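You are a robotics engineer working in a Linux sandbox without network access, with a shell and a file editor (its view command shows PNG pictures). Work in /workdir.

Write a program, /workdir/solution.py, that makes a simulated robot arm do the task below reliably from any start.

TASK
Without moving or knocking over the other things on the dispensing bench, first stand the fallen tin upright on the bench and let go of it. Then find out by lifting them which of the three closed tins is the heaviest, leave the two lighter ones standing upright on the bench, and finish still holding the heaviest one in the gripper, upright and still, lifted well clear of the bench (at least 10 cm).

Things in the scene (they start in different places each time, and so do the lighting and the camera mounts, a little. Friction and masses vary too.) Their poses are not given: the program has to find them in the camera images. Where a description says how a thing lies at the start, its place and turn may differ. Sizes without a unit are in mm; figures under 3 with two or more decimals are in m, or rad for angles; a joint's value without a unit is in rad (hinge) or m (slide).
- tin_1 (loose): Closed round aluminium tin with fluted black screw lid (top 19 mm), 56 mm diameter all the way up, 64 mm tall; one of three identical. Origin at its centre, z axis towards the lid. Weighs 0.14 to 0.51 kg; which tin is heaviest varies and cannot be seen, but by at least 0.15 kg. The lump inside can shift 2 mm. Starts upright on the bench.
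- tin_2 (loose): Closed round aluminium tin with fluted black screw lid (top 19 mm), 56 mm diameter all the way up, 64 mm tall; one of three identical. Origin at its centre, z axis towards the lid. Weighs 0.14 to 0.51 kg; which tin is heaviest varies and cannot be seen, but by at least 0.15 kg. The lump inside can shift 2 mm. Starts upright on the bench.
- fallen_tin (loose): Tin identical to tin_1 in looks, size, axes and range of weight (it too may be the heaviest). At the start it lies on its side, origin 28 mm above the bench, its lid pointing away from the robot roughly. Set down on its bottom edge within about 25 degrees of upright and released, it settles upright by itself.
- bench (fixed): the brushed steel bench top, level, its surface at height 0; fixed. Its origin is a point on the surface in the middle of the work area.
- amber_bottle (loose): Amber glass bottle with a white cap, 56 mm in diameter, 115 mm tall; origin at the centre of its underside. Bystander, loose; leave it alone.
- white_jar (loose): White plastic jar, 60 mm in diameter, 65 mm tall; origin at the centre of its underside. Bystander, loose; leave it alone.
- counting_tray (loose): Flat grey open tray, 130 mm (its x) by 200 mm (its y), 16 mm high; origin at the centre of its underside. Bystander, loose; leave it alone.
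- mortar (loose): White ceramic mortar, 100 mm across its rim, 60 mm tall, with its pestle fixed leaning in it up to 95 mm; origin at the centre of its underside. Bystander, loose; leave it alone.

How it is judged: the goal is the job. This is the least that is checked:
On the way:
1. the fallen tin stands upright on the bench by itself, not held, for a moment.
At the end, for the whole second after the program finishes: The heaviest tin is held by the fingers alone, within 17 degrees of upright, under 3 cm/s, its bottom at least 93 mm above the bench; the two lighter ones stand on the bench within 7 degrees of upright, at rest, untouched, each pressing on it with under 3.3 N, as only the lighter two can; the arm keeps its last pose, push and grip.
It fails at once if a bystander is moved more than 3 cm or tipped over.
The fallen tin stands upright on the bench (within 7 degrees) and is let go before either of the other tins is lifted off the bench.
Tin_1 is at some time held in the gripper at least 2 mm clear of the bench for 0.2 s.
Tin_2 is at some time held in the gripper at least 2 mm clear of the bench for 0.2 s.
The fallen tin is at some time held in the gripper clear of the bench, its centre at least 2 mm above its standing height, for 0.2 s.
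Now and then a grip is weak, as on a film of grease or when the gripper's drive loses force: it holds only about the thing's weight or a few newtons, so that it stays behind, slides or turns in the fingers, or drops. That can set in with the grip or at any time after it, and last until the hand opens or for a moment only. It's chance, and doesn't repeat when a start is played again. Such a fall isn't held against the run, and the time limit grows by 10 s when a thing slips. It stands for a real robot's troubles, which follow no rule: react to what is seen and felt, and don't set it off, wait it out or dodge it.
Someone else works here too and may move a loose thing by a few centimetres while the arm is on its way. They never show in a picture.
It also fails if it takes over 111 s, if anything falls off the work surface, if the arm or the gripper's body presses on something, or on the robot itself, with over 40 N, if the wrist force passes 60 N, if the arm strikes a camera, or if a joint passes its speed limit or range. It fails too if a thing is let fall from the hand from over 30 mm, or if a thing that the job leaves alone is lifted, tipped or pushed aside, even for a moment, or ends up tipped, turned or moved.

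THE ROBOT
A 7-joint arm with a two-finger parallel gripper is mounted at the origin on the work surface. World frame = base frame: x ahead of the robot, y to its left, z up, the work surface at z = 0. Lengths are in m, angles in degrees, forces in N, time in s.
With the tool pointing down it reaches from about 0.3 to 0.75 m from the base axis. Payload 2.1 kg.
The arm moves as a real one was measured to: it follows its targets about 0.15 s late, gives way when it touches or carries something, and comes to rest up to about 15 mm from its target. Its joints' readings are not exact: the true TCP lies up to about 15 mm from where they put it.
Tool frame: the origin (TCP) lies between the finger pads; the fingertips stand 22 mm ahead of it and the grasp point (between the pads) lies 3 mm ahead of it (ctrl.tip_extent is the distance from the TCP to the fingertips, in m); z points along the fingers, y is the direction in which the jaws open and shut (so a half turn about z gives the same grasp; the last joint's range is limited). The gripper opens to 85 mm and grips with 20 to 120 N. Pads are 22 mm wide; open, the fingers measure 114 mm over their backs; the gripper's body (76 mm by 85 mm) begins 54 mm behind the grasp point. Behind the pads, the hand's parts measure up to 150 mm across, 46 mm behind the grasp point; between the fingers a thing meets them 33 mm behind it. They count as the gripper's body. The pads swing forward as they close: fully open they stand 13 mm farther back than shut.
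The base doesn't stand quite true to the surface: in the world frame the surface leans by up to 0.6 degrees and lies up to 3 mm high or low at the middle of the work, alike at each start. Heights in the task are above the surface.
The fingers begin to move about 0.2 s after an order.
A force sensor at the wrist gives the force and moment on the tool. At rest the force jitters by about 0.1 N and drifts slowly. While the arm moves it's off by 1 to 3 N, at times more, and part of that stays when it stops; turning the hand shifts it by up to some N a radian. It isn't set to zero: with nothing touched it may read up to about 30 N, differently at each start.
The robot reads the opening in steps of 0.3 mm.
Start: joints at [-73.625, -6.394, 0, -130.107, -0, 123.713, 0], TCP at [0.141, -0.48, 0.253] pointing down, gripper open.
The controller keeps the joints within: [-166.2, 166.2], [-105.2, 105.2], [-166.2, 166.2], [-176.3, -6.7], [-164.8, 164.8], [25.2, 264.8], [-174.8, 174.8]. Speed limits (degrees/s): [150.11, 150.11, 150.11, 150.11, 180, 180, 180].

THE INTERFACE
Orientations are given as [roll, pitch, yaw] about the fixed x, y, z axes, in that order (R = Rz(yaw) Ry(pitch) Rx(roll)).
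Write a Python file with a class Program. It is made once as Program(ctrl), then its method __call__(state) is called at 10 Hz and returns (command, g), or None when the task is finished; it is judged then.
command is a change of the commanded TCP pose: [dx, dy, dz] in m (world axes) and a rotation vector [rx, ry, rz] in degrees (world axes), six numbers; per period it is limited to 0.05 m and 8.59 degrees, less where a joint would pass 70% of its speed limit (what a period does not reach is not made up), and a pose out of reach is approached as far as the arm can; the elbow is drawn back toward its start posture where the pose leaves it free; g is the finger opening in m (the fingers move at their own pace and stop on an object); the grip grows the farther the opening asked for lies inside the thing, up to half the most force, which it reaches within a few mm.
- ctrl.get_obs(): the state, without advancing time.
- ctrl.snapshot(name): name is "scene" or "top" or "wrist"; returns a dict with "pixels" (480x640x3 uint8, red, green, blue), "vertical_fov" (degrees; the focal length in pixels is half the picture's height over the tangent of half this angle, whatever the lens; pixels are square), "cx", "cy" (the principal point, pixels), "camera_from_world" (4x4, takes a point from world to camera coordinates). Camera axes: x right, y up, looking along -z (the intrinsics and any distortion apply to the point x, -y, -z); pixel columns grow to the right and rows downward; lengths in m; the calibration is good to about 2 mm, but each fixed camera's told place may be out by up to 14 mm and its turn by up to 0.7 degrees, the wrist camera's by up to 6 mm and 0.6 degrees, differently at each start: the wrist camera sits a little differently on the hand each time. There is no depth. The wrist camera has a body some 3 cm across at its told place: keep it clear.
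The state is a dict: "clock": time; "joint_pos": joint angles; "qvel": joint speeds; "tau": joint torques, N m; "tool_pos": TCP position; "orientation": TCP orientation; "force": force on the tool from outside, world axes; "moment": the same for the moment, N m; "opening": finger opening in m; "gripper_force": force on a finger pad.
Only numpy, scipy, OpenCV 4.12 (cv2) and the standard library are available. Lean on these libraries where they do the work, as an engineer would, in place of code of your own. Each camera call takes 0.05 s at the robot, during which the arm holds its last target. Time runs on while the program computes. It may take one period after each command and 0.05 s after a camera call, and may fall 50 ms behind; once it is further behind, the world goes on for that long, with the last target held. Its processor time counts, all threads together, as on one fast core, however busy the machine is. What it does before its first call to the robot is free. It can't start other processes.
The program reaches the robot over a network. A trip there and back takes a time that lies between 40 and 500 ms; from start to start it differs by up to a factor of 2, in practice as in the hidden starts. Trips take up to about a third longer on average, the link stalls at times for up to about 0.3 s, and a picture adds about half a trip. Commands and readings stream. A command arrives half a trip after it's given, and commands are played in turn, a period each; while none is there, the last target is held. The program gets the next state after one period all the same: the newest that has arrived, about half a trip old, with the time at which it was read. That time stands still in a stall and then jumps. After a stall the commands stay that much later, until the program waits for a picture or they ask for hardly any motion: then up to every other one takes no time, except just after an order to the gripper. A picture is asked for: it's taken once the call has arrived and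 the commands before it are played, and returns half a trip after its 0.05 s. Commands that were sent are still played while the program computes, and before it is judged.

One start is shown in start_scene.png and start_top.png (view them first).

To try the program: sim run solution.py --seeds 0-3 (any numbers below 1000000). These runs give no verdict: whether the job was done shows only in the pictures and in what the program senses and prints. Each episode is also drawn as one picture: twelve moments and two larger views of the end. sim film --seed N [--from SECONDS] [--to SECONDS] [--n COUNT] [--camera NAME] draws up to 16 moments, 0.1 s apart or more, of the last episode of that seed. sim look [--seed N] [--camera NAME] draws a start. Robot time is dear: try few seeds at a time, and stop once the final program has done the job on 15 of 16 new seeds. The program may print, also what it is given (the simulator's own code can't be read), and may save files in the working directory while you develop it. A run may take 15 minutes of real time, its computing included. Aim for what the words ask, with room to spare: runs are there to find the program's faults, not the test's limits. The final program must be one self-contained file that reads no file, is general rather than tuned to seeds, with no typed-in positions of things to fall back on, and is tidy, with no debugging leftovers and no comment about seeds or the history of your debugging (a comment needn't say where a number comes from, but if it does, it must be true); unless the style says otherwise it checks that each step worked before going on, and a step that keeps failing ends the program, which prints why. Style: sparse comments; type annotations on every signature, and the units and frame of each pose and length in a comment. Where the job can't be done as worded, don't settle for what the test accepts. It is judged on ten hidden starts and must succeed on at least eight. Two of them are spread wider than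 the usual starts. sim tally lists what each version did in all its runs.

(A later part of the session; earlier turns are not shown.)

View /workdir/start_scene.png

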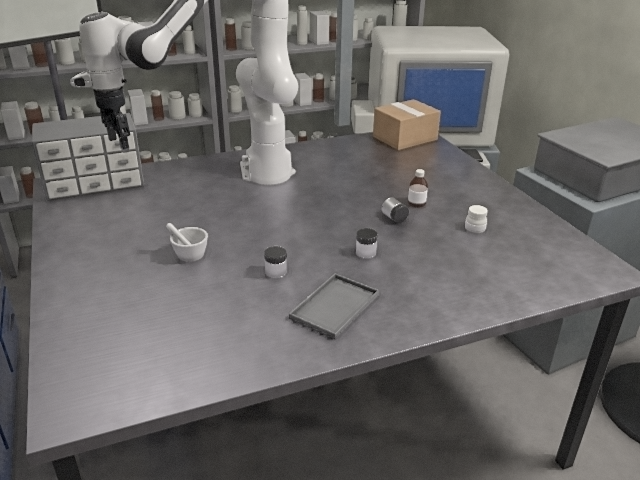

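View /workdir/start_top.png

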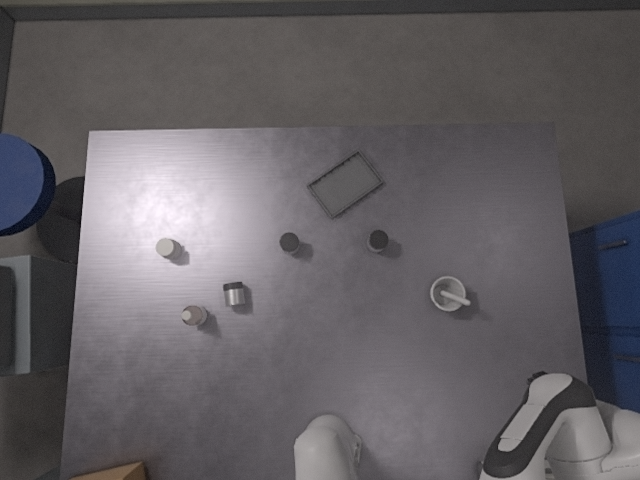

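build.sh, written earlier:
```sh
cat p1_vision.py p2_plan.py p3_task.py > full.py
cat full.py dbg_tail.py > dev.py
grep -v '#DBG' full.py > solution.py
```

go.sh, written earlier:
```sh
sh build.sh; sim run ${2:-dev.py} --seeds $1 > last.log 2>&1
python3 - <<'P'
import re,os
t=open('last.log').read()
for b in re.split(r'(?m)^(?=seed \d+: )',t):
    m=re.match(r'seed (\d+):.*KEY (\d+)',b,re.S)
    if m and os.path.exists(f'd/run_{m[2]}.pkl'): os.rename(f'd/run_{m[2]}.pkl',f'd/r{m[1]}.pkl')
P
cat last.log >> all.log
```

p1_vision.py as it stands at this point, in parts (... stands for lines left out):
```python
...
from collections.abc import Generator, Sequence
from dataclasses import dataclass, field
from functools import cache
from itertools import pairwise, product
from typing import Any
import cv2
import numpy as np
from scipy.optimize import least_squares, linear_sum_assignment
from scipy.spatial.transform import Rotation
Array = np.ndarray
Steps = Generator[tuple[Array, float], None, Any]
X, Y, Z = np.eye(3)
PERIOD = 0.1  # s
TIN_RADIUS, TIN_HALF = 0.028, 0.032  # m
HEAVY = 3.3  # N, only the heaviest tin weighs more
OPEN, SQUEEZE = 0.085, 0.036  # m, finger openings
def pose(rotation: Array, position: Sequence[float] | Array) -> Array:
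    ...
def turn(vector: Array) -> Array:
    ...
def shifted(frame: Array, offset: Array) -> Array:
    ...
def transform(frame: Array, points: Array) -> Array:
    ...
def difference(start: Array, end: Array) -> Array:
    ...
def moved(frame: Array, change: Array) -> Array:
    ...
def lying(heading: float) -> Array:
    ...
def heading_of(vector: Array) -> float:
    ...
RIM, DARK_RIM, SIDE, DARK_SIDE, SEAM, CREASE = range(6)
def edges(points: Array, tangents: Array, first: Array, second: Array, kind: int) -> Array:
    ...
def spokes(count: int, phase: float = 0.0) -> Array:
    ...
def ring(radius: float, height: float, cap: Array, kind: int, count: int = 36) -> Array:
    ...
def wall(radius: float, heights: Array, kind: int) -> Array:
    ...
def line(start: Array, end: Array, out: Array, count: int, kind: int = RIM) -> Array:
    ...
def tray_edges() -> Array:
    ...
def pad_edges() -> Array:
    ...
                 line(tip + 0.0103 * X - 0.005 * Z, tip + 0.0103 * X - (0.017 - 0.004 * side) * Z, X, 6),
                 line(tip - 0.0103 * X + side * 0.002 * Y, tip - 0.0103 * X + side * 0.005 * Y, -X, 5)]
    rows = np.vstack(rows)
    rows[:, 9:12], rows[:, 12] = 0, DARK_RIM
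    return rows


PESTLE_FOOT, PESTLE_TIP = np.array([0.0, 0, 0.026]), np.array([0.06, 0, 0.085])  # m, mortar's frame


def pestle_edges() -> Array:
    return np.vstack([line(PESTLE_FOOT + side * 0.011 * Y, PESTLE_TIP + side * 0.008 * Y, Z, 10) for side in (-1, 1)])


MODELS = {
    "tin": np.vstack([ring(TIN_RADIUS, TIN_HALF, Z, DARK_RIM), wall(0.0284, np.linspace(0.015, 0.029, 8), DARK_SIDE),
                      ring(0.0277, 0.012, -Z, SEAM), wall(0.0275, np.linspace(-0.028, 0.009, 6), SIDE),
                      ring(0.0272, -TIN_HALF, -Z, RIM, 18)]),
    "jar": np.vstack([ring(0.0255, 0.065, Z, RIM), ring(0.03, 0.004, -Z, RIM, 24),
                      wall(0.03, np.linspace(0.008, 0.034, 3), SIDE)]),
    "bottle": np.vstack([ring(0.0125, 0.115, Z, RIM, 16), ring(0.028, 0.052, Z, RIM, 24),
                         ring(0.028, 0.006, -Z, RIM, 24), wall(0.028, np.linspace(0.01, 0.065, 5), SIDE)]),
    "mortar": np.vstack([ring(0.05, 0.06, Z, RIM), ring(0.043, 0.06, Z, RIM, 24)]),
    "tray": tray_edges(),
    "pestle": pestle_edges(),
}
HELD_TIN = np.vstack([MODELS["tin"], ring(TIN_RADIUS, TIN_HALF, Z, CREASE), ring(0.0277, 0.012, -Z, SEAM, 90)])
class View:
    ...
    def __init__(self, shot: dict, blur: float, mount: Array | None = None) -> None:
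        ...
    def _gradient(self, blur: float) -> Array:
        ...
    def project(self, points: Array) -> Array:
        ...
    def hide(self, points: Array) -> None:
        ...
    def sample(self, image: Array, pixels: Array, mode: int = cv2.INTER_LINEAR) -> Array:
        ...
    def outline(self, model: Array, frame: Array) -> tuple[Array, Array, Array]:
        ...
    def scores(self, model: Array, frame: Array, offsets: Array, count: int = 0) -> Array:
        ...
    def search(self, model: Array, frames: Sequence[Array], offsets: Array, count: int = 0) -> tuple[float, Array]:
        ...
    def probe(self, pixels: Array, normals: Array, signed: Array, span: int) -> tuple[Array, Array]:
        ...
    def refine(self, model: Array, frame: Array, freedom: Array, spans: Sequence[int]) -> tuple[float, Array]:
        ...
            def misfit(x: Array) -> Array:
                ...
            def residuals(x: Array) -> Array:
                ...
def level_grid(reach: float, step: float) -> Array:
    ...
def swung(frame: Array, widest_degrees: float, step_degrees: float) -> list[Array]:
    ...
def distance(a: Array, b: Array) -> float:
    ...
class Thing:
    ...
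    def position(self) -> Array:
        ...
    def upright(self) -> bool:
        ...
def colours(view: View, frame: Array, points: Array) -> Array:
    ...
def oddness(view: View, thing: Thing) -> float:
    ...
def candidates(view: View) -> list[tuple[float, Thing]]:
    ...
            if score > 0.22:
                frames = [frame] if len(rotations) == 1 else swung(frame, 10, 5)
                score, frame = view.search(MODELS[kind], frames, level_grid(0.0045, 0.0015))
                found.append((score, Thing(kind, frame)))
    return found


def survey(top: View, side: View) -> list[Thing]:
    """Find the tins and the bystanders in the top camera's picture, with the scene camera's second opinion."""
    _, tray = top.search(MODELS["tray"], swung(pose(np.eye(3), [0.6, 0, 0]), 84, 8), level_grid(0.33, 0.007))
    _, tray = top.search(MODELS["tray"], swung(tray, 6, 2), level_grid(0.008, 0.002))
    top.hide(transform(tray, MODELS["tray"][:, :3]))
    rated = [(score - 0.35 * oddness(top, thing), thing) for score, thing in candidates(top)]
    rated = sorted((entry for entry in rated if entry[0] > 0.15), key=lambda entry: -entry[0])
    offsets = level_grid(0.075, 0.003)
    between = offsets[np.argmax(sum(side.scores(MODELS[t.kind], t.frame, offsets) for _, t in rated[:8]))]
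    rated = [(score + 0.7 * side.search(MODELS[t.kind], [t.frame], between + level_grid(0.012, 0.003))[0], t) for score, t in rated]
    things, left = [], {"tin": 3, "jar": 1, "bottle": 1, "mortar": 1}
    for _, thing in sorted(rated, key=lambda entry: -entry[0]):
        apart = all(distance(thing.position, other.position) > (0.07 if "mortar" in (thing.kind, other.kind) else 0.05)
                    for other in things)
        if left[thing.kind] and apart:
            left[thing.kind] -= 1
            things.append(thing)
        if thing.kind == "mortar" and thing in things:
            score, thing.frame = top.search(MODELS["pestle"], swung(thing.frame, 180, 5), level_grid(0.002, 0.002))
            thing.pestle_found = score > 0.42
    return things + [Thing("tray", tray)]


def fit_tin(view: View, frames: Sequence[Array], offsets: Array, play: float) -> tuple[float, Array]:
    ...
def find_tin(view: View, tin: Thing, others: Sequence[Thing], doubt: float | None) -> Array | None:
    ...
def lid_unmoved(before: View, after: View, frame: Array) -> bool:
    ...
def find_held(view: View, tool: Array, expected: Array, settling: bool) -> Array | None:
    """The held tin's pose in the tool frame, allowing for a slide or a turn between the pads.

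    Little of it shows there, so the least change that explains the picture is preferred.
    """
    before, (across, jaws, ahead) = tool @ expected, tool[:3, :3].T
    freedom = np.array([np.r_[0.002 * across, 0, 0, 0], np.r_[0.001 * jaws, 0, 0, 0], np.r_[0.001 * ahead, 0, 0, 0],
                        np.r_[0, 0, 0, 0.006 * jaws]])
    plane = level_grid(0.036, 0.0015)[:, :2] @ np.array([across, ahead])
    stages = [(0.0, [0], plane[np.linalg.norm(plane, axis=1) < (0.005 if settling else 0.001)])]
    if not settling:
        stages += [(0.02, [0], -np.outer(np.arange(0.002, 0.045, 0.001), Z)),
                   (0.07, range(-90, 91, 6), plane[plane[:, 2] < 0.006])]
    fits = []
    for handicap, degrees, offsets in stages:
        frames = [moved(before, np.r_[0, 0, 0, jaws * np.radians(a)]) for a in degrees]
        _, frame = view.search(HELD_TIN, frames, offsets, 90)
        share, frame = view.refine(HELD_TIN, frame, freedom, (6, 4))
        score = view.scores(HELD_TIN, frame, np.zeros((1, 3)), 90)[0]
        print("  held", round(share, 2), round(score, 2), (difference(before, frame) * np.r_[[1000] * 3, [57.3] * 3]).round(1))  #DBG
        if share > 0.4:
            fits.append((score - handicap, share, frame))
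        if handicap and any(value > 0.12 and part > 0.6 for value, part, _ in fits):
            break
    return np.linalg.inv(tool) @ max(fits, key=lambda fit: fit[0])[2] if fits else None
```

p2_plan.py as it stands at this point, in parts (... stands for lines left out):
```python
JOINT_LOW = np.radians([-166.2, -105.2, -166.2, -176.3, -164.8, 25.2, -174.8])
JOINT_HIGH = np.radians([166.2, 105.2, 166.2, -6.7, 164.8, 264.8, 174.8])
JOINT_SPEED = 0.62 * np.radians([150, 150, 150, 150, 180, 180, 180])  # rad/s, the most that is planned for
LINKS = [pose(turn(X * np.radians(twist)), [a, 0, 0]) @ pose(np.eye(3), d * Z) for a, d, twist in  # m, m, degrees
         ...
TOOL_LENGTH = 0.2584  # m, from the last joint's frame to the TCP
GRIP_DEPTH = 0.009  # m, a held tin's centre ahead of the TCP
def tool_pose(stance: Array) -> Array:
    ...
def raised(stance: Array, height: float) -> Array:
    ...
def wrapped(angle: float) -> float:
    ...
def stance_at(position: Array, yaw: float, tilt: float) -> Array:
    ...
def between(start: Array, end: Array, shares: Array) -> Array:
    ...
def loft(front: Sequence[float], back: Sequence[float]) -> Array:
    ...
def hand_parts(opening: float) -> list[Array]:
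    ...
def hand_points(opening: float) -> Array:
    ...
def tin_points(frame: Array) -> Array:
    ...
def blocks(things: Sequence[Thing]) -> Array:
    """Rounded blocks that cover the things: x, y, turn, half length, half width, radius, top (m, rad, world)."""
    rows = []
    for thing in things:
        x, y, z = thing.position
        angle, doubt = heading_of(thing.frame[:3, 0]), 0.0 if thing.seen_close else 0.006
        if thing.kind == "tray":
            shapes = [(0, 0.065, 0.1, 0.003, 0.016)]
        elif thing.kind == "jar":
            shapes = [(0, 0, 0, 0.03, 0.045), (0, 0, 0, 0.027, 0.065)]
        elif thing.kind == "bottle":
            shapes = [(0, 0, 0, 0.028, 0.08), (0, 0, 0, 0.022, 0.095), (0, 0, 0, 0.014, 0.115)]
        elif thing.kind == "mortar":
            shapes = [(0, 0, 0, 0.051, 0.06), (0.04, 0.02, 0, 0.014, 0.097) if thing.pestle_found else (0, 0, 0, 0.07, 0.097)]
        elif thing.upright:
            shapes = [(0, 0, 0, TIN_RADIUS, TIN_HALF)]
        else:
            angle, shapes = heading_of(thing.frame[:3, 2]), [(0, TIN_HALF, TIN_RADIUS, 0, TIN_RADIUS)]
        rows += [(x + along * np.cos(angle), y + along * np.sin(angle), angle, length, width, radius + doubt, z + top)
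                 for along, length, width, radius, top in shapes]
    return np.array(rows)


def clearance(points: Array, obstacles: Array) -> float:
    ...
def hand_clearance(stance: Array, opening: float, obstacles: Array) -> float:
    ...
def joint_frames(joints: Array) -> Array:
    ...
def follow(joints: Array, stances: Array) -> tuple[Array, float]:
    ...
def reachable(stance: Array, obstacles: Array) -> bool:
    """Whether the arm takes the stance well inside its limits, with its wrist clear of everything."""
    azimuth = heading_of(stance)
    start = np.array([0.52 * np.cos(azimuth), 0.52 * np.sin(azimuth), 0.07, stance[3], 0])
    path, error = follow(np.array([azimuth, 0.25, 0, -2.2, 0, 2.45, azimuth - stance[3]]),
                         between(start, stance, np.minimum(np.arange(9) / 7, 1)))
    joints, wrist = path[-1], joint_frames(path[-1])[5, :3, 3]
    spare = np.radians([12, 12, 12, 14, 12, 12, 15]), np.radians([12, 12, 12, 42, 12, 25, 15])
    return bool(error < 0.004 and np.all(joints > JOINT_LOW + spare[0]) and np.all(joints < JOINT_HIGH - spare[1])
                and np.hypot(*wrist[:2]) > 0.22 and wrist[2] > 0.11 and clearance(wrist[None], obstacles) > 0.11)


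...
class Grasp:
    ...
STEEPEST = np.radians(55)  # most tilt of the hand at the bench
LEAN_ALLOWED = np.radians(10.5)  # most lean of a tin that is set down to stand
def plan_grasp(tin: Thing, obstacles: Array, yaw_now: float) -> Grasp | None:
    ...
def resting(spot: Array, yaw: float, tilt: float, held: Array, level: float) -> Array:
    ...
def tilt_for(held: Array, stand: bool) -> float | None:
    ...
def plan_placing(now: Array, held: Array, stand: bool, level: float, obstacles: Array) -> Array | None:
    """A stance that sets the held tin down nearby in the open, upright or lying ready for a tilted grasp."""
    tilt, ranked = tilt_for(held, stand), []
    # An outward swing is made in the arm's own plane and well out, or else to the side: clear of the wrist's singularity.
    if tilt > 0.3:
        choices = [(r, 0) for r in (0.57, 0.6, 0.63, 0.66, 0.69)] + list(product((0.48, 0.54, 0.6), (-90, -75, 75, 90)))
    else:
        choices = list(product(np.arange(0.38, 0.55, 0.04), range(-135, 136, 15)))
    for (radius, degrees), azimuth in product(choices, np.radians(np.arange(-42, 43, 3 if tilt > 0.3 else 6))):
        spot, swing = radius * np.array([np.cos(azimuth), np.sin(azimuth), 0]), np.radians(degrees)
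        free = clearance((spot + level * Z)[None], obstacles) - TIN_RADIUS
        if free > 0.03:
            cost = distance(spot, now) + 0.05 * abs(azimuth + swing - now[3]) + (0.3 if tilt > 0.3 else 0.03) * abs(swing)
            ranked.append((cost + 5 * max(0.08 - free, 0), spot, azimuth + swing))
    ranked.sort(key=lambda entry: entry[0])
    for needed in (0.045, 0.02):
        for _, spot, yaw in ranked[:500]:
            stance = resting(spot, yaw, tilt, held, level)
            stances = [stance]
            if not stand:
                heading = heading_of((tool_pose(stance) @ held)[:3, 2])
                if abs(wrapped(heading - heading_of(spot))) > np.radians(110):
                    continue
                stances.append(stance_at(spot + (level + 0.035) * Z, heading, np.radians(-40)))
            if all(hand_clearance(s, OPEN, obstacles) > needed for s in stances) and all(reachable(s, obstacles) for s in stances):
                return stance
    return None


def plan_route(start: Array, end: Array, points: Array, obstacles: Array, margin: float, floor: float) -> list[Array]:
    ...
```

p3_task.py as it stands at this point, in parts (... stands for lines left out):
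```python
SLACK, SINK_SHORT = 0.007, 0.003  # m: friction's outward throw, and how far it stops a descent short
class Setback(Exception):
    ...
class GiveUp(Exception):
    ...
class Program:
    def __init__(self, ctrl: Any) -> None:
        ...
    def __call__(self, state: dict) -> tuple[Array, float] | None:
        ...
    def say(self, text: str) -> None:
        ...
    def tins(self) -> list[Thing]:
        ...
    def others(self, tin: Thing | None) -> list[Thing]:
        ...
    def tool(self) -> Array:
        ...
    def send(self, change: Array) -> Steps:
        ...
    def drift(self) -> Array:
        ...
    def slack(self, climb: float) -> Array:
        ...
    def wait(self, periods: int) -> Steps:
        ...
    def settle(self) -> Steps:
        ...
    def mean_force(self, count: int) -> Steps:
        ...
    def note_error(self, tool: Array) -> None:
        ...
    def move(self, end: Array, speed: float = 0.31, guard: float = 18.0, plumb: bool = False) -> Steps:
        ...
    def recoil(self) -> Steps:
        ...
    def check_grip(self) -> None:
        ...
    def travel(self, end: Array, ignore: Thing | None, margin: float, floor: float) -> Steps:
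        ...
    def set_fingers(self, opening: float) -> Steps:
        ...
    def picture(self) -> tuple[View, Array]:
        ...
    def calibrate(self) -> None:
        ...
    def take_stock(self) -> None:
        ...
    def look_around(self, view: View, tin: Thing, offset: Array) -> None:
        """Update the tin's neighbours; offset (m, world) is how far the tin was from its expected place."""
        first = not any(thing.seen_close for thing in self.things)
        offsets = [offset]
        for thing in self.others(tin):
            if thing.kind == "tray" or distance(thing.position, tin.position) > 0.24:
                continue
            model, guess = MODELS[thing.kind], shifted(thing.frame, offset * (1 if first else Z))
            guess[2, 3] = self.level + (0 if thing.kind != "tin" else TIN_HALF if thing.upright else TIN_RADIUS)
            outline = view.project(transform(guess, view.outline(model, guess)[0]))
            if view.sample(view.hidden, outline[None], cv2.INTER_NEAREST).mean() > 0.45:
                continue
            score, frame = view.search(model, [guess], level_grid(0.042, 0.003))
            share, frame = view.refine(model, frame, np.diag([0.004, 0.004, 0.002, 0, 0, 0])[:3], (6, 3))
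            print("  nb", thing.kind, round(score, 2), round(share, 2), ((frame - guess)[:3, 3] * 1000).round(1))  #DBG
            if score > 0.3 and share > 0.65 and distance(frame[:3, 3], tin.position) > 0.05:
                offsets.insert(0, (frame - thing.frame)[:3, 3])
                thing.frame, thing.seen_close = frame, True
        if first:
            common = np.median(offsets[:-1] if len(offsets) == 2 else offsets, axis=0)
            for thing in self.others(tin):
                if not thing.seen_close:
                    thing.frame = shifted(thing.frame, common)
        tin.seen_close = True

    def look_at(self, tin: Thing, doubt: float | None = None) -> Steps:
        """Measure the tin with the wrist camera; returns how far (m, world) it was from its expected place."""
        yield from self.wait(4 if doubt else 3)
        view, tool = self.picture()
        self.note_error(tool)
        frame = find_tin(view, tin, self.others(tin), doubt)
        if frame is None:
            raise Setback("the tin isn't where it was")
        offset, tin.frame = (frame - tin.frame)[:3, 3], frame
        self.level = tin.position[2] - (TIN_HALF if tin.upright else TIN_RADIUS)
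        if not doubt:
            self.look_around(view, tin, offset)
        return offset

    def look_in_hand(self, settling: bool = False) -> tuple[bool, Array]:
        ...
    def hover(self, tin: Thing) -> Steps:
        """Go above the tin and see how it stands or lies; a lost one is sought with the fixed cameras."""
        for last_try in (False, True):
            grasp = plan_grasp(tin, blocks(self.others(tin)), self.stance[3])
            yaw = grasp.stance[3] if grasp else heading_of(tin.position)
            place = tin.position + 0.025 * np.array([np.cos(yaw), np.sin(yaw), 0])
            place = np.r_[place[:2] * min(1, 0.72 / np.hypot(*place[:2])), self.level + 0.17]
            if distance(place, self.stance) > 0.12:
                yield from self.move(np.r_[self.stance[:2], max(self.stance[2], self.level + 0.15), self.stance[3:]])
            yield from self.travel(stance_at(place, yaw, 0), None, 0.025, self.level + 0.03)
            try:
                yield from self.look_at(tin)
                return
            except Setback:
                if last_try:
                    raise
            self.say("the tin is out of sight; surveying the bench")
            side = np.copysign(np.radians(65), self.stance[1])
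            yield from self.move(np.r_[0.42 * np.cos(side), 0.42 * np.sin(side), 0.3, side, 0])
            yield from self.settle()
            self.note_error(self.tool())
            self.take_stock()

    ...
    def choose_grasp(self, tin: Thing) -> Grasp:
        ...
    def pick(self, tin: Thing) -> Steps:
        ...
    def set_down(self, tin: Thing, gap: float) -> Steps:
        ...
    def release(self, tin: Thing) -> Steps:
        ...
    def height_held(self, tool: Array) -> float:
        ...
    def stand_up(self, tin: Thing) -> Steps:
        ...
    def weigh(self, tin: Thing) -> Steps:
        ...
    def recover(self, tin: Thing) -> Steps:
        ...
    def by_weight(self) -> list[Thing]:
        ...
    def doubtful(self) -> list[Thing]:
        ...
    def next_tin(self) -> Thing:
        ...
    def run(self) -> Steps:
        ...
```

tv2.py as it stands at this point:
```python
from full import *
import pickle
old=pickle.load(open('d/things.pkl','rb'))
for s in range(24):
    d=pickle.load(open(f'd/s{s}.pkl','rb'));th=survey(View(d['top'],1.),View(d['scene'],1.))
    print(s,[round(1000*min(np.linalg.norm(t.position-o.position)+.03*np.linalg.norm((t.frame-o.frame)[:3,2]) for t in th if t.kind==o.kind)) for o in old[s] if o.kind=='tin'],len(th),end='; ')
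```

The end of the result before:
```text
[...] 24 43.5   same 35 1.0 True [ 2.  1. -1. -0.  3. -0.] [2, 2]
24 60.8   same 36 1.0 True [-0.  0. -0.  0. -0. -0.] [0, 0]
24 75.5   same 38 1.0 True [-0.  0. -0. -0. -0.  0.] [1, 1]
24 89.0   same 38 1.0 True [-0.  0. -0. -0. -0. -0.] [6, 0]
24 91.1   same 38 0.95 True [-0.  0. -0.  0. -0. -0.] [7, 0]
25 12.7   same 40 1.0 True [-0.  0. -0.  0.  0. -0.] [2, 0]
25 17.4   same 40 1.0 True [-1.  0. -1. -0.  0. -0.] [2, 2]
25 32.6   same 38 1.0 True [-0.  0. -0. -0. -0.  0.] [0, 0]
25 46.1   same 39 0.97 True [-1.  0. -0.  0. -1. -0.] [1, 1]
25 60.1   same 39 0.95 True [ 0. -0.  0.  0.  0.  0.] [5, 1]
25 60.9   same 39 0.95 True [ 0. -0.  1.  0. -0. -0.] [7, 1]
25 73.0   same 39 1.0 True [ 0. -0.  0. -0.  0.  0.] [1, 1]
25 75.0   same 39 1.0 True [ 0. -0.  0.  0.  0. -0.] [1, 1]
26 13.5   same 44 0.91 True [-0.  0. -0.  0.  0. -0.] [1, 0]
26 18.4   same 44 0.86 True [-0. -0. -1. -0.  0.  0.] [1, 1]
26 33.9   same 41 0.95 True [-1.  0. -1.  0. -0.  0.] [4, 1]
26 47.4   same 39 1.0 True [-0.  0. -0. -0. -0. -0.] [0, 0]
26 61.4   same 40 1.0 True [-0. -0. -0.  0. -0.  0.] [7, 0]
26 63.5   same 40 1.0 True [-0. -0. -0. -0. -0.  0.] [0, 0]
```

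```bash
cd /workdir; python3 - <<'E'
def sub(s,a,b,n=1):
    assert s.count(a)>=1,a
    return s.replace(a,b)
s=open('p1_vision.py').read()
s=sub(s,"np.arange(0.002, 0.045, 0.001)","np.arange(0.002, 0.038, 0.001)")
s=sub(s,"fits.append((score - handicap, share, frame))","fits.append((score - handicap - 3 * np.linalg.norm((frame - before)[:3, 3]), share, frame))")
open('p1_vision.py','w').write(s)
s=open('p2_plan.py').read()
s=sub(s,"(0.3 if tilt > 0.3 else 0.03)","(0.18 if tilt > 0.3 else 0.03)")
open('p2_plan.py','w').write(s)
s=open('p3_task.py').read()
s=sub(s,'''            place = tin.position + 0.025 * np.array([np.cos(yaw), np.sin(yaw), 0])
''','''            ahead = np.array([np.cos(yaw), np.sin(yaw), 0])
            near = [(thing.position - tin.position) @ ahead for thing in self.things
                    if thing.kind != "tray" and distance(thing.position, tin.position) < 0.16]
            place = tin.position + np.clip((min(near) + max(near)) / 2 + 0.03, 0.02, 0.09) * ahead
''')
s=sub(s,"offset * (1 if first else Z))","offset * (0.5 if first else 0))")
s=sub(s,"level_grid(0.042, 0.003))","level_grid(0.054, 0.003))")
s=sub(s,"tin.position) > 0.24:","tin.position) > 0.3:")
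s=sub(s,'''            if score > 0.3 and share > 0.65 and distance(frame[:3, 3], tin.position) > 0.05:
                offsets.insert(0, (frame - thing.frame)[:3, 3])''','''            taken = [other for other in self.others(thing) if other.seen_close]
            if score > 0.33 and share > 0.65 and all(distance(frame[:3, 3], other.position) > 0.05 for other in taken):
                offsets.append((frame - thing.frame)[:3, 3])''')
s=sub(s,"        offsets = [offset]\n","        tin.seen_close, offsets = True, []\n")
s=sub(s,"np.median(offsets[:-1] if len(offsets) == 2 else offsets, axis=0)","offsets[0] if len(offsets) == 1 else np.median([*offsets, offset], axis=0)")
s=sub(s,"        tin.seen_close = True\n","")
s=sub(s,"        if not doubt:\n","        if not doubt:\n            print('  hover', (offset * 1000).round())  #DBG\n")
open('p3_task.py','w').write(s)
E
sh build.sh; cat > mc.py <<'E'
from full import *
import pickle,collections
A=pickle.load(open('d/things.pkl','rb'));m=collections.defaultdict(list)
for th in A:
    for t in th:
        if t.kind=='tin':
            for o in th:
                if o is not t and o.kind!='tray': m[o.kind,t.upright].append(distance(t.position,o.position))
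print({k:np.sort(v)[:3].round(3).tolist() for k,v in m.items()})
rng=np.random.default_rng(0)
for kind,d in(('jar',.088),('bottle',.088),('mortar',.112),('tin',.088)):
  for up in (False,True):
    rooms=[]
    for i in range(60):
        p=np.array([rng.uniform(.33,.68),rng.uniform(-.33,.33),.028]);a=rng.uniform(0,6.28)
        t=Thing('tin',pose(np.eye(3) if up else lying(rng.uniform(-.9,.9)),p))
        o=Thing(kind,pose(np.eye(3),[p[0]+d*np.cos(a),p[1]+d*np.sin(a),.032*(kind=='tin')]),seen_close=True)
        g=plan_grasp(t,blocks([o]),0);rooms.append(-1 if g is None else g.room*1000)
    print(kind,up,np.sort(rooms)[[0,2,5,10,20,30]].round(),sum(r<0 for r in rooms))
E
python3 mc.py
```

```text
{('tin', True): [0.105, 0.11, 0.161], ('jar', True): [0.129, 0.175, 0.175], ('mortar', True): [0.112, 0.132, 0.133], ('bottle', True): [0.097, 0.103, 0.135], ('tin', False): [0.105, 0.11, 0.161], ('jar', False): [0.09, 0.091, 0.119], ('mortar', False): [0.125, 0.157, 0.16], ('bottle', False): [0.136, 0.165, 0.166]}
jar False [ 8.  9. 17. 22. 26. 28.] 0
jar True [-1. 27. 28. 28. 29. 30.] 1
bottle False [ 7.  9. 12. 19. 24. 28.] 0
bottle True [-1. 22. 22. 22. 22. 23.] 2
mortar False [-1. -1. -1. -1.  4. 16.] 13
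mortar True [-1.  4.  4.  4.  4.  4.] 1
tin False [ 7. 12. 19. 24. 26. 28.] 0
tin True [-1. 27. 28. 28. 29. 30.] 1
```

```bash
cd /workdir; cat > pe.py <<'E'
from full import *
import pickle
from scipy.optimize import minimize
A=pickle.load(open('d/things.pkl','rb'));D=[]
for s,th in enumerate(A):
    d=pickle.load(open(f'd/s{s}.pkl','rb'));top,side=View(d['top'],1.),View(d['scene'],1.)
    off=level_grid(.075,.003);b=off[np.argmax(sum(side.scores(MODELS[t.kind],t.frame,off) for t in th if t.kind!='tray'))]
    m=[t for t in th if t.kind=='mortar'][0]
    _,F=side.search(MODELS['mortar'],[m.frame],b+level_grid(.015,.0015))
    D.append((top,side,m,F))
def model(p):
    tx,tz,lean,r=p[0]/1000,p[1]/1000,np.radians(p[2]),p[3]/1000
    rows=np.vstack([wall(r,np.linspace(-.045,0,10),SIDE)])
    T=pose(turn(Y*lean),[tx,0,tz]);o=rows.copy();o[:,:3]=transform(T,rows[:,:3])
    for i in(3,6,9):o[:,i:i+3]=rows[:,i:i+3]@T[:3,:3].T
    return o
def cost(p):
    M=model(p);return -np.mean([top.search(M,swung(m.frame,5,5),level_grid(.001,.001))[0]+side.search(M,swung(F,5,5),level_grid(.002,.002))[0] for top,side,m,F in D if m.pestle_found])
r=minimize(cost,[52,85,42,9],method='Nelder-Mead',options=dict(maxfev=120,initial_simplex=np.array([52,85,42,9])+np.vstack([np.zeros(4),np.diag([5,4,6,1.5])])));print(r.x,r.fun)
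M=model(r.x);ims=[];ang=np.arange(-180,181,5)
for s,(top,side,m,F) in enumerate(D):
    a=np.array([top.scores(M,f,level_grid(.002,.002)).max() for f in swung(m.frame,180,5)]);b=np.array([side.scores(M,f,level_grid(.003,.003)).max() for f in swung(F,180,5)])
    t=a+b;k=t.argmax();far=np.abs((ang-ang[k]+180)%360-180)>35
    print(s,m.pestle_found,ang[k],a[k].round(2),b[k].round(2),t[k].round(2),t[far].max().round(2))
    row=[]
    for v,f in((top,swung(m.frame,180,5)[k]),(side,swung(F,180,5)[k])):
        im=cv2.resize(v.colour[...,::-1],None,fx=3,fy=3,interpolation=cv2.INTER_CUBIC)
        for q in v.project(transform(f,v.outline(M,f)[0]))*3+1: cv2.circle(im,tuple(q.round().astype(int)),1,(0,0,255),-1)
        u=(v.project(f[:3,3]+.05*Z)*3).astype(int);row.append(im[u[1]-100:u[1]+100,u[0]-110:u[0]+110])
    ims.append(np.hstack(row))
cv2.imwrite('m.png',np.vstack([np.hstack(ims[i:i+4]) for i in range(0,24,4)]))
E
python3 pe.py
```

View /workdir/m.png

```text
[39.77612982 80.00274754 41.61478421  5.39429739] -1.3326353202847874
0 True 5 0.69 0.39 1.08 0.55
1 True 5 0.71 0.39 1.11 0.7
2 True 0 0.65 0.68 1.32 0.78
3 True 5 0.58 0.41 0.99 0.6
4 True 0 0.8 0.52 1.32 0.77
5 True -5 0.6 0.68 1.27 0.8
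6 False -10 0.42 0.66 1.08 0.74
7 True 0 0.79 0.73 1.52 0.68
8 False 0 0.74 0.39 1.13 0.54
9 True -5 0.72 0.76 1.48 0.78
10 True 0 0.73 0.66 1.39 0.53
11 True 0 0.79 0.51 1.29 0.6
12 False 15 0.68 0.71 1.39 0.94
13 True 0 0.7 0.74 1.44 0.87
14 True -10 0.77 0.76 1.52 0.59
15 False 15 0.48 0.79 1.27 0.59
16 False 10 0.58 0.71 1.3 0.71
17 True 0 0.78 0.73 1.51 0.63
18 True 5 0.75 0.43 1.18 0.74
19 True -5 0.67 0.77 1.44 0.75
20 False 0 0.65 0.71 1.36 0.74
21 False 0 0.48 0.33 0.81 0.42
22 True 0 0.77 0.68 1.45 0.69
23 True -5 0.75 0.64 1.39 0.72
```

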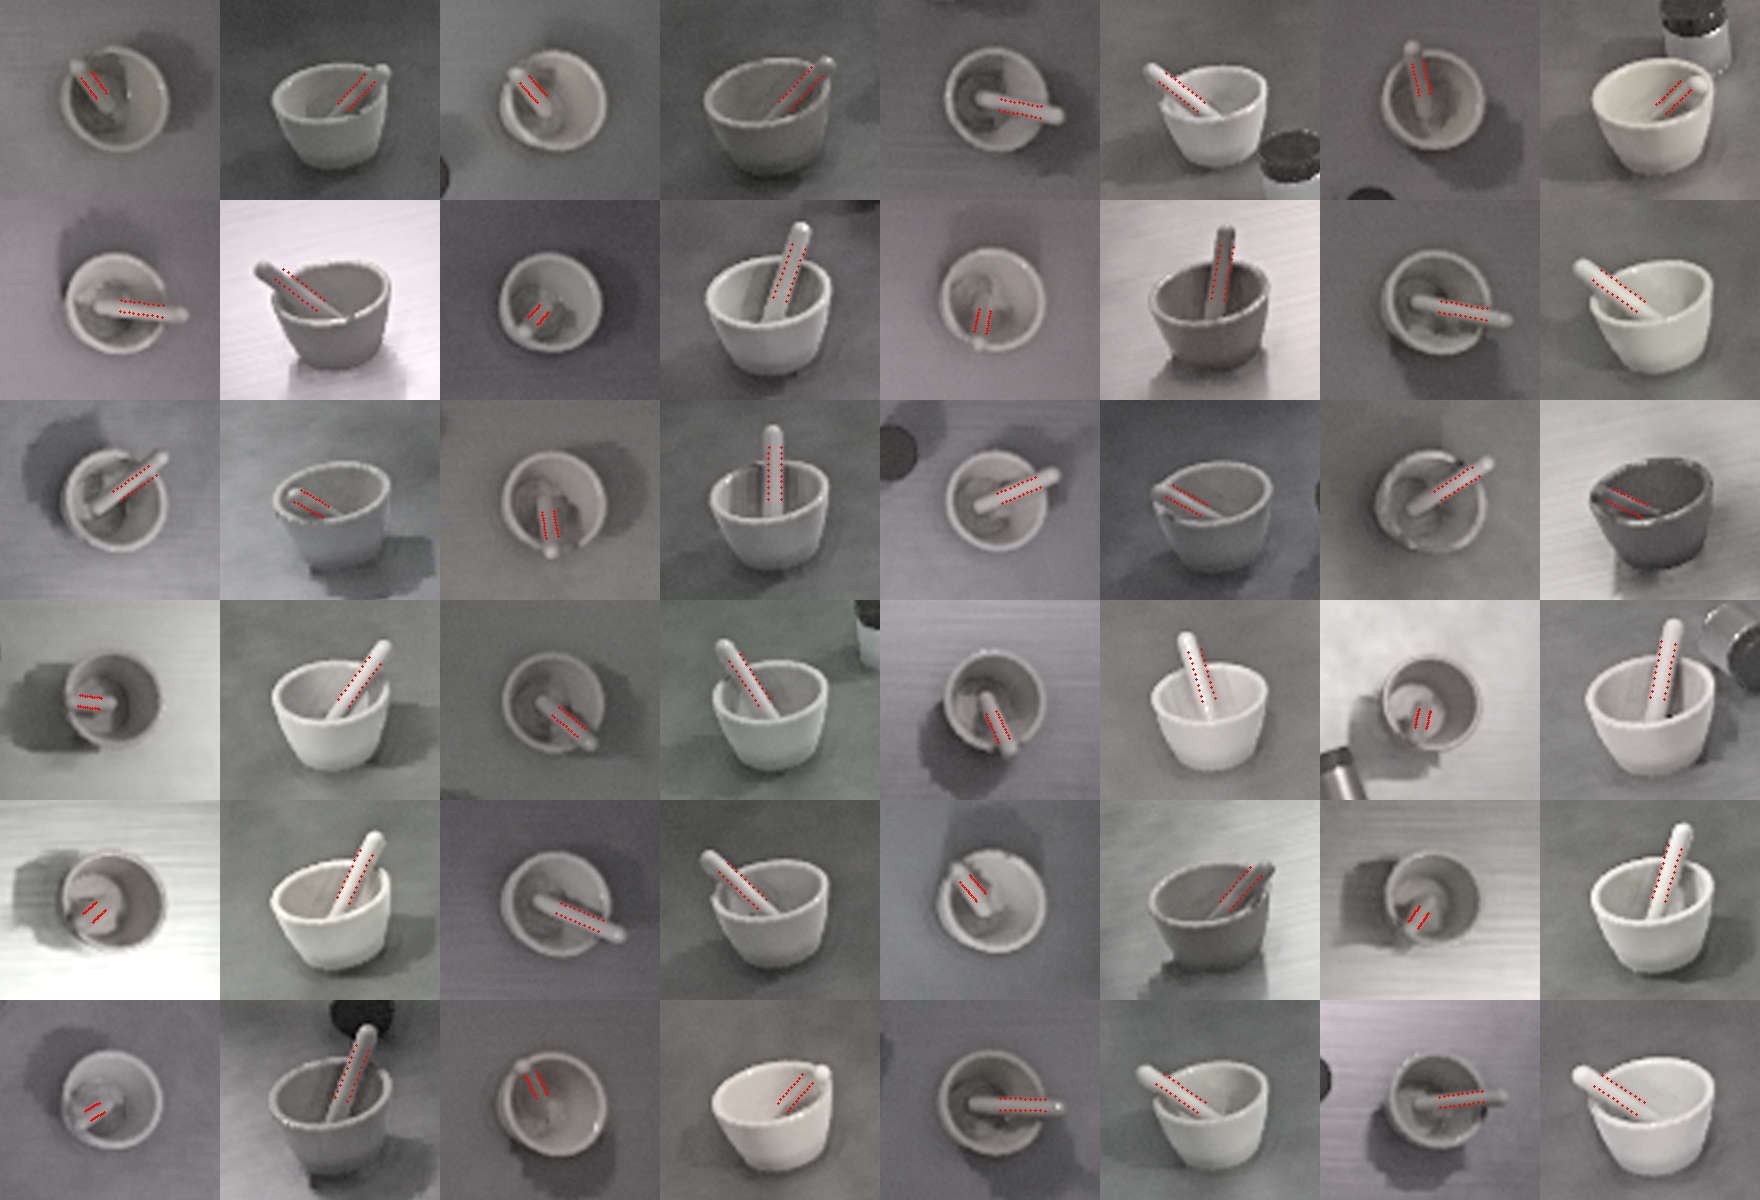

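```bash
cd /workdir; python3 - <<'E'
def sub(s,a,b,n=1):
    assert s.count(a)>=1,a
    return s.replace(a,b)
s=open('p1_vision.py').read()
i=s.index('PESTLE_FOOT');j=s.index('MODELS = {')
s=s[:i]+'''def pestle_edges() -> Array:
    """The shaft, which leans towards the mortar's x axis."""
    rows = wall(0.0055, np.linspace(-0.045, 0, 10), SIDE)
    rows[:, :12] = (rows[:, :12].reshape(-1, 3) @ turn(Y * np.radians(42)).T).reshape(-1, 12)
    rows[:, :3] += [0.04, 0, 0.08]
    return rows


'''+s[j:]
i=s.index('        if thing.kind == "mortar" and thing in things');j=s.index('    return things + [Thing("tray"')
s=s[:i]+'''            if thing.kind == "mortar":
                find_pestle(thing, top, side, between)
'''+s[j:]
s=sub(s,"def survey(",'''def find_pestle(mortar: Thing, top: View, side: View, offset: Array) -> None:
    """Turn the mortar's pose to its pestle; offset (m, world) takes the top camera's places to the scene camera's."""
    _, from_side = side.search(MODELS["mortar"], [mortar.frame], offset + level_grid(0.015, 0.0015))
    scores = sum(np.array([view.scores(MODELS["pestle"], turned, level_grid(0.0025, 0.0025)).max() for turned in swung(frame, 180, 5)])
                 for view, frame in ((top, mortar.frame), (side, from_side)))
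    mortar.frame, mortar.pestle_found = swung(mortar.frame, 180, 5)[scores.argmax()], bool(scores.max() > 0.95)


def survey(''')
s=s.replace("between = offsets[","offset = offsets[").replace("between + level_grid","offset + level_grid").replace("top, side, between)","top, side, offset)")
open('p1_vision.py','w').write(s)
s=open('p2_plan.py').read()
s=sub(s,"(0.04, 0.02, 0, 0.014, 0.097) if thing.pestle_found else (0, 0, 0, 0.07, 0.097)","(0.03, 0.016, 0, 0.013, 0.097) if thing.pestle_found else (0, 0, 0, 0.057, 0.097)")
s=sub(s,"[12, 12, 12, 42, 12, 25, 15]","[12, 12, 12, 32, 12, 25, 15]")
open('p2_plan.py','w').write(s)
E
sh build.sh; python3 mc.py; sh go.sh 20,27-33 ; grep -v -e "  held" -e "fit " -e " nb " -e inhand -e drawn -e printed -e same -e KEY last.log | cut -c1-130
```

```text
{('tin', True): [0.105, 0.11, 0.161], ('jar', True): [0.129, 0.175, 0.175], ('mortar', True): [0.112, 0.132, 0.133], ('bottle', True): [0.097, 0.103, 0.135], ('tin', False): [0.105, 0.11, 0.161], ('jar', False): [0.09, 0.091, 0.119], ('mortar', False): [0.125, 0.157, 0.16], ('bottle', False): [0.136, 0.165, 0.166]}
jar False [ 8.  9. 17. 22. 26. 28.] 0
jar True [-1. 27. 28. 28. 29. 30.] 1
bottle False [ 7.  9. 12. 19. 24. 28.] 0
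bottle True [-1. 22. 22. 22. 22. 23.] 2
mortar False [ 3.  7.  9. 11. 17. 28.] 0
mortar True [-1. 16. 16. 17. 17. 17.] 1
tin False [ 7. 12. 18. 23. 26. 28.] 0
tin True [-1. 27. 28. 28. 29. 30.] 1
seed 20: ran (59.02 s, 2.33 s of it while the program computed)
  peaks (forces smoothed over 0.04 s; joint_speed as a share of its limit): {'wrist_N': 11.68, 'joint_speed': 0.48}
      hover [-4.  2.  7.]
      grasp [-22. -35.] 0.085 0.056 0.0379 True
      miss [ 4.8 -3.2 -4.2]
     11.2 s: standing the fallen tin up
      place [ 0.366 -0.308  0.046] [36. 55.]
      touch -7.6 22 1.1 [ -68.   27.    8. -132.   66.  123. -152.]
      hover [ 5. -8. -4.]
      grasp [31.  0.] 0.085 0.056 0.0972 False
      miss [ 1.9 -0.2  0. ]
     29.2 s: tin 3 weighs 0.26 kg
      touch -1.4 15 1.5 [ -41.   15.    2. -139.   -1.  153.  -69.]
      hover [-1. -4.  4.]
      hover [ 3.  0. -1.]
      grasp [29.  0.] 0.085 0.056 0.0436 False
      miss [1.5 0.9 0.8]
     42.8 s: tin 2 weighs 0.17 kg
      touch -1.2 15 0.3 [ -12.   15.    2. -139.   -1.  153.  -38.]
      hover [ 2. -3. -1.]
      hover [ 7.  7. -2.]
      grasp [25.  0.] 0.085 0.056 0.0758 False
      miss [0.9 1.1 1.6]
     55.6 s: tin 1 weighs 0.49 kg
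     57.6 s: holding tin 1, the heaviest
seed 27: ran (63.64 s, 2.62 s of it while the program computed)
  peaks (forces smoothed over 0.04 s; joint_speed as a share of its limit): {'wrist_N': 10.58, 'joint_speed': 0.56}
      hover [-3. -9.  4.]
      grasp [-30. -40.] 0.085 0.056 0.0579 True
      miss [7.5 0.3 0.1]
     13.0 s: standing the fallen tin up
      place [0.59  0.062 0.044] [ 6. 51.]
      touch 0.2 14 0.5 [  10.   40.   -5. -142.   -2.  232.    4.]
      hover [  3. -13.   3.]
      hover [ 6. -1.  3.]
      grasp [33.  0.] 0.085 0.056 0.0377 False
      miss [2.1 2.  1.5]
     32.6 s: tin 2 weighs 0.17 kg
      touch 2.5 17 0.1 [  22.   31.    2. -111.   -1.  142.   -9.]
      hover [ 1. -1. -1.]
      hover [-3.  5.  2.]
      grasp [31.  0.] 0.085 0.056 0.0542 False
      miss [3.3 0.7 1.2]
     46.7 s: tin 1 weighs 0.25 kg
      touch -0.4 13 0.4 [  -8.   14.   -1. -141.    2.  155.  -42.]
      hover [-1. -2. -1.]
      hover [-6. -2. -4.]
      grasp [25.  0.] 0.085 0.056 0.0869 False
      miss [1.6 1.5 1.2]
     60.1 s: tin 3 weighs 0.46 kg
     62.2 s: holding tin 3, the heaviest
seed 28: ran (71.22 s, 2.41 s of it while the program computed)
  peaks (forces smoothed over 0.04 s; joint_speed as a share of its limit): {'wrist_N': 9.24, 'joint_speed': 0.55}
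      hover [ 16. -27.   7.]
      grasp [41. 15.] 0.085 0.056 0.0322 False
      miss [0.8 1.8 0.4]
     12.0 s: laying the fallen tin where it can be stood up
      place [0.49  0.217 0.045] [39. 16.]
      touch -1.8 13 91.1 [  15.   19.    9. -141.   11.  174.  -26.]
      hover [ 4. -7. -2.]
      grasp [ 39. -40.] 0.085 0.056 0.064 True
      miss [ 4.3  5.7 -2.1]
     25.6 s: standing the fallen tin up
      place [0.515 0.23  0.05 ] [24. 50.]
      touch -4.6 17 1.6 [  23.   36.    2. -147.    1.  232.   -2.]
      hover [  7. -11.  -5.]
      grasp [23.  0.] 0.085 0.056 0.0499 False
      miss [1.6 2.3 0.1]
     42.0 s: tin 3 weighs 0.23 kg
      touch 0.4 11 0.5 [  24.   25.   -1. -122.    1.  146.   -2.]
      hover [ 1. -2.  0.]
      hover [-4. -2. -2.]
      grasp [-31.   0.] 0.085 0.056 0.0301 False
      miss [ 2.7  1.8 -0.9]
     54.7 s: tin 2 weighs 0.21 kg
      touch -1.6 13 0.5 [  10.   31.   -1. -111.    1.  141.   38.]
      hover [ 1. -2. -2.]
      hover [-11.   0.  -1.]
      grasp [17.  0.] 0.085 0.056 0.0389 False
      miss [ 3.8  1.8 -2. ]
     67.8 s: tin 1 weighs 0.48 kg
     69.8 s: holding tin 1, the heaviest
seed 29: ran (73.4 s, 2.62 s of it while the program computed)
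  peaks (forces smoothed over 0.04 s; joint_speed as a share of its limit): {'wrist_N': 12.05, 'joint_speed': 0.51}
      hover [  1. -12.   5.]
      grasp [ -7. -40.] 0.085 0.056 0.06 True
      miss [ 5.3  1.5 -3.8]
     11.7 s: standing the fallen tin up
      place [ 0.478 -0.006  0.045] [75. 50.]
      touch -4.8 16 1.2 [ -26.   24.    7. -134.   65.  127. -149.]
      hover [ 7. -2. -2.]
      grasp [70.  0.] 0.085 0.056 0.0711 False
      miss [ 1.1  2.3 -1.3]
     29.2 s: tin 3 weighs 0.31 kg
      touch -1.1 15 0.5 [  -2.   14.    2. -140.   -1.  153.  -69.]
      hover [ 1. -4. -2.]
      hover [8. 1. 1.]
      grasp [68.  0.] 0.085 0.056 0.06 False
      miss [1.6 2.1 0.7]
     42.7 s: tin 1 weighs 0.49 kg
      touch -1.5 14 0.4 [  17.   22.    1. -127.   -2.  148.  -48.]
      hover [ 2. -3. -1.]
      hover [-11.   1.  -1.]
      grasp [-51.   0.] 0.085 0.056 0.042 False
      miss [2.1 0.5 0.2]
     56.4 s: tin 2 weighs 0.18 kg
      touch -1.2 13 0.1 [ -28.   13.   -2. -143.    2.  156.   19.]
      hover [-2. -3. -1.]
      hover [-3. -2.  0.]
      grasp [-2.  0.] 0.085 0.056 0.0295 False
      miss [-0.5  2.2  0. ]
     70.0 s: tin 1 weighs 0.50 kg
     72.0 s: holding tin 1, the heaviest
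seed 30: ran (77.23 s, 2.41 s of it while the program computed)
  peaks (forces smoothed over 0.04 s; joint_speed as a share of its limit): {'wrist_N': 12.2, 'joint_speed': 0.55}
      hover [13. -8.  7.]
      grasp [-77.   0.] 0.085 0.064 0.0329 False
      miss [-1.4  0.8  1.1]
     11.8 s: laying the fallen tin where it can be stood up
      place [0.539 0.055 0.035] [-69.   0.]
      touch 1.7 13 90.1 [   2.   23.    3. -128.   -2.  150.   75.]
      hover [ 1. -9.  0.]
      grasp [ 21. -40.] 0.085 0.056 0.0777 True
      miss [ 5.9  5.1 -2.4]
     27.9 s: standing the fallen tin up
      place [0.561 0.06  0.05 ] [ 6. 50.]
      touch -4.9 19 1.6 [   5.   36.    1. -147.    2.  231.   -1.]
      hover [  5. -14.  -3.]
      grasp [5. 0.] 0.085 0.056 0.068 False
      miss [ 3.3  2.6 -0.3]
     45.6 s: tin 3 weighs 0.26 kg
      touch -0.3 17 0.5 [   6.   26.   -1. -121.    1.  146.   -1.]
      hover [-1. -4.  4.]
      hover [-3.  2. -7.]
      grasp [-1.  0.] 0.085 0.056 0.058 False
      miss [1.3 0.3 1.1]
     59.1 s: tin 1 weighs 0.23 kg
      touch -1.3 17 0.2 [  -9.   17.   -1. -136.    1.  152.   -9.]
      hover [-2. -4.  2.]
      hover [7. 3. 2.]
      grasp [17.  0.] 0.085 0.056 0.0296 False
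      miss [ 2.9  4.4 -1.9]
     73.6 s: tin 2 weighs 0.45 kg
     75.8 s: holding tin 2, the heaviest
seed 31: ran (59.28 s, 2.34 s of it while the program computed)
  peaks (forces smoothed over 0.04 s; joint_speed as a share of its limit): {'wrist_N': 9.73, 'joint_speed': 0.57}
      hover [-15. -13.   6.]
      grasp [ 27. -40.] 0.085 0.056 0.0286 True
      miss [7.2 2.9 0.4]
     13.0 s: standing the fallen tin up
      place [0.601 0.161 0.059] [15. 52.]
      touch -5.7 19 1.7 [  15.   39.    1. -138.    1.  227.   -2.]
      hover [  5. -12.  -5.]
      grasp [14.  0.] 0.085 0.056 0.0615 False
      miss [3.4 1.7 0.1]
     29.4 s: tin 3 weighs 0.25 kg
      touch -0.9 13 0.1 [  14.   32.   -0. -109.    1.  140.   -2.]
      hover [ 2. -2. -3.]
      hover [-3. -0.  2.]
      grasp [11.  0.] 0.085 0.056 0.0594 False
      miss [2.4 0.3 0.1]
     42.3 s: tin 2 weighs 0.20 kg
      touch -1.6 17 0.3 [   2.   23.   -1. -126.    1.  148.  -10.]
      hover [ 1. -2. -2.]
      hover [-4.  6. -0.]
      grasp [10.  0.] 0.085 0.056 0.0886 False
      miss [ 3.1 -0.4  1. ]
     55.9 s: tin 1 weighs 0.53 kg
     57.8 s: holding tin 1, the heaviest
seed 32: ran (71.44 s, 2.71 s of it while the program computed)
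  peaks (forces smoothed over 0.04 s; joint_speed as a share of its limit): {'wrist_N': 9.31, 'joint_speed': 0.55}
      hover [  2. -36.   6.]
      grasp [ 12. -40.] 0.085 0.056 0.0391 True
      miss [ 6.4  1.5 -3.3]
     12.2 s: standing the fallen tin up
      place [ 0.555 -0.088  0.046] [-9. 50.]
      touch -5.3 19 1.8 [ -11.   37.    2. -147.    1.  233.   -2.]
      hover [ -1. -14.  -4.]
      grasp [-11.   0.] 0.085 0.056 0.0497 False
      miss [2.2 1.4 1. ]
     29.5 s: tin 3 weighs 0.28 kg
      touch -1.8 15 0.1 [  -9.   25.   -1. -122.    1.  146.   -2.]
      hover [-0. -4. -1.]
      hover [ 5.  4. -0.]
      grasp [-11.   0.] 0.085 0.056 0.0952 False
      miss [3.2 1.5 0.3]
     42.2 s: tin 2 weighs 0.46 kg
      touch 0.2 15 0.4 [   8.   24.    1. -123.   -1.  146.   19.]
      hover [ 2. -4. -0.]
      hover [6. 4. 4.]
      grasp [-4.  0.] 0.085 0.056 0.0532 False
      miss [-0.6  1.3  0.3]
     55.2 s: tin 1 weighs 0.20 kg
      touch 0.1 13 0.3 [  25.   12.    2. -144.   -1.  155.   30.]
      hover [ 2. -3.  1.]
      hover [-1. -0. -1.]
      grasp [-1.  0.] 0.085 0.056 0.0915 False
      miss [2.1 1.3 0.7]
     68.0 s: tin 2 weighs 0.48 kg
     70.0 s: holding tin 2, the heaviest
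seed 33: ran (64.99 s, 2.64 s of it while the program computed)
  peaks (forces smoothed over 0.04 s; joint_speed as a share of its limit): {'wrist_N': 10.41, 'joint_speed': 0.56}
      hover [  5. -13.   5.]
      grasp [-42. -40.] 0.085 0.056 0.0539 True
      miss [ 5.4  2.7 -2.9]
     13.8 s: standing the fallen tin up
      place [0.553 0.212 0.044] [21. 51.]
      touch -0.1 13 1.1 [  26.   40.   -5. -142.   -2.  233.    5.]
      hover [  7. -14.   4.]
      hover [-5. -2. -3.]
      grasp [20.  0.] 0.085 0.056 0.1155 False
      miss [1.2 1.7 1.5]
     33.8 s: tin 1 weighs 0.16 kg
      touch -2.9 19 0.2 [   2.   13.   -1. -143.    1.  157.  -21.]
      hover [ 1. -4. -1.]
      hover [-5. -2. -5.]
      grasp [19.  0.] 0.085 0.056 0.079 False
      miss [ 2.7  1.  -0.6]
     47.5 s: tin 2 weighs 0.28 kg
      touch 1.0 14 0.6 [ -19.   25.   -1. -121.    1.  144.  -39.]
      hover [ 3. -1. -4.]
      hover [ 1.  1. -0.]
      grasp [20.  0.] 0.085 0.056 0.0628 False
      miss [ 2.1  2.4 -0.2]
     61.4 s: tin 3 weighs 0.48 kg
     63.5 s: holding tin 3, the heaviest
8 run
```

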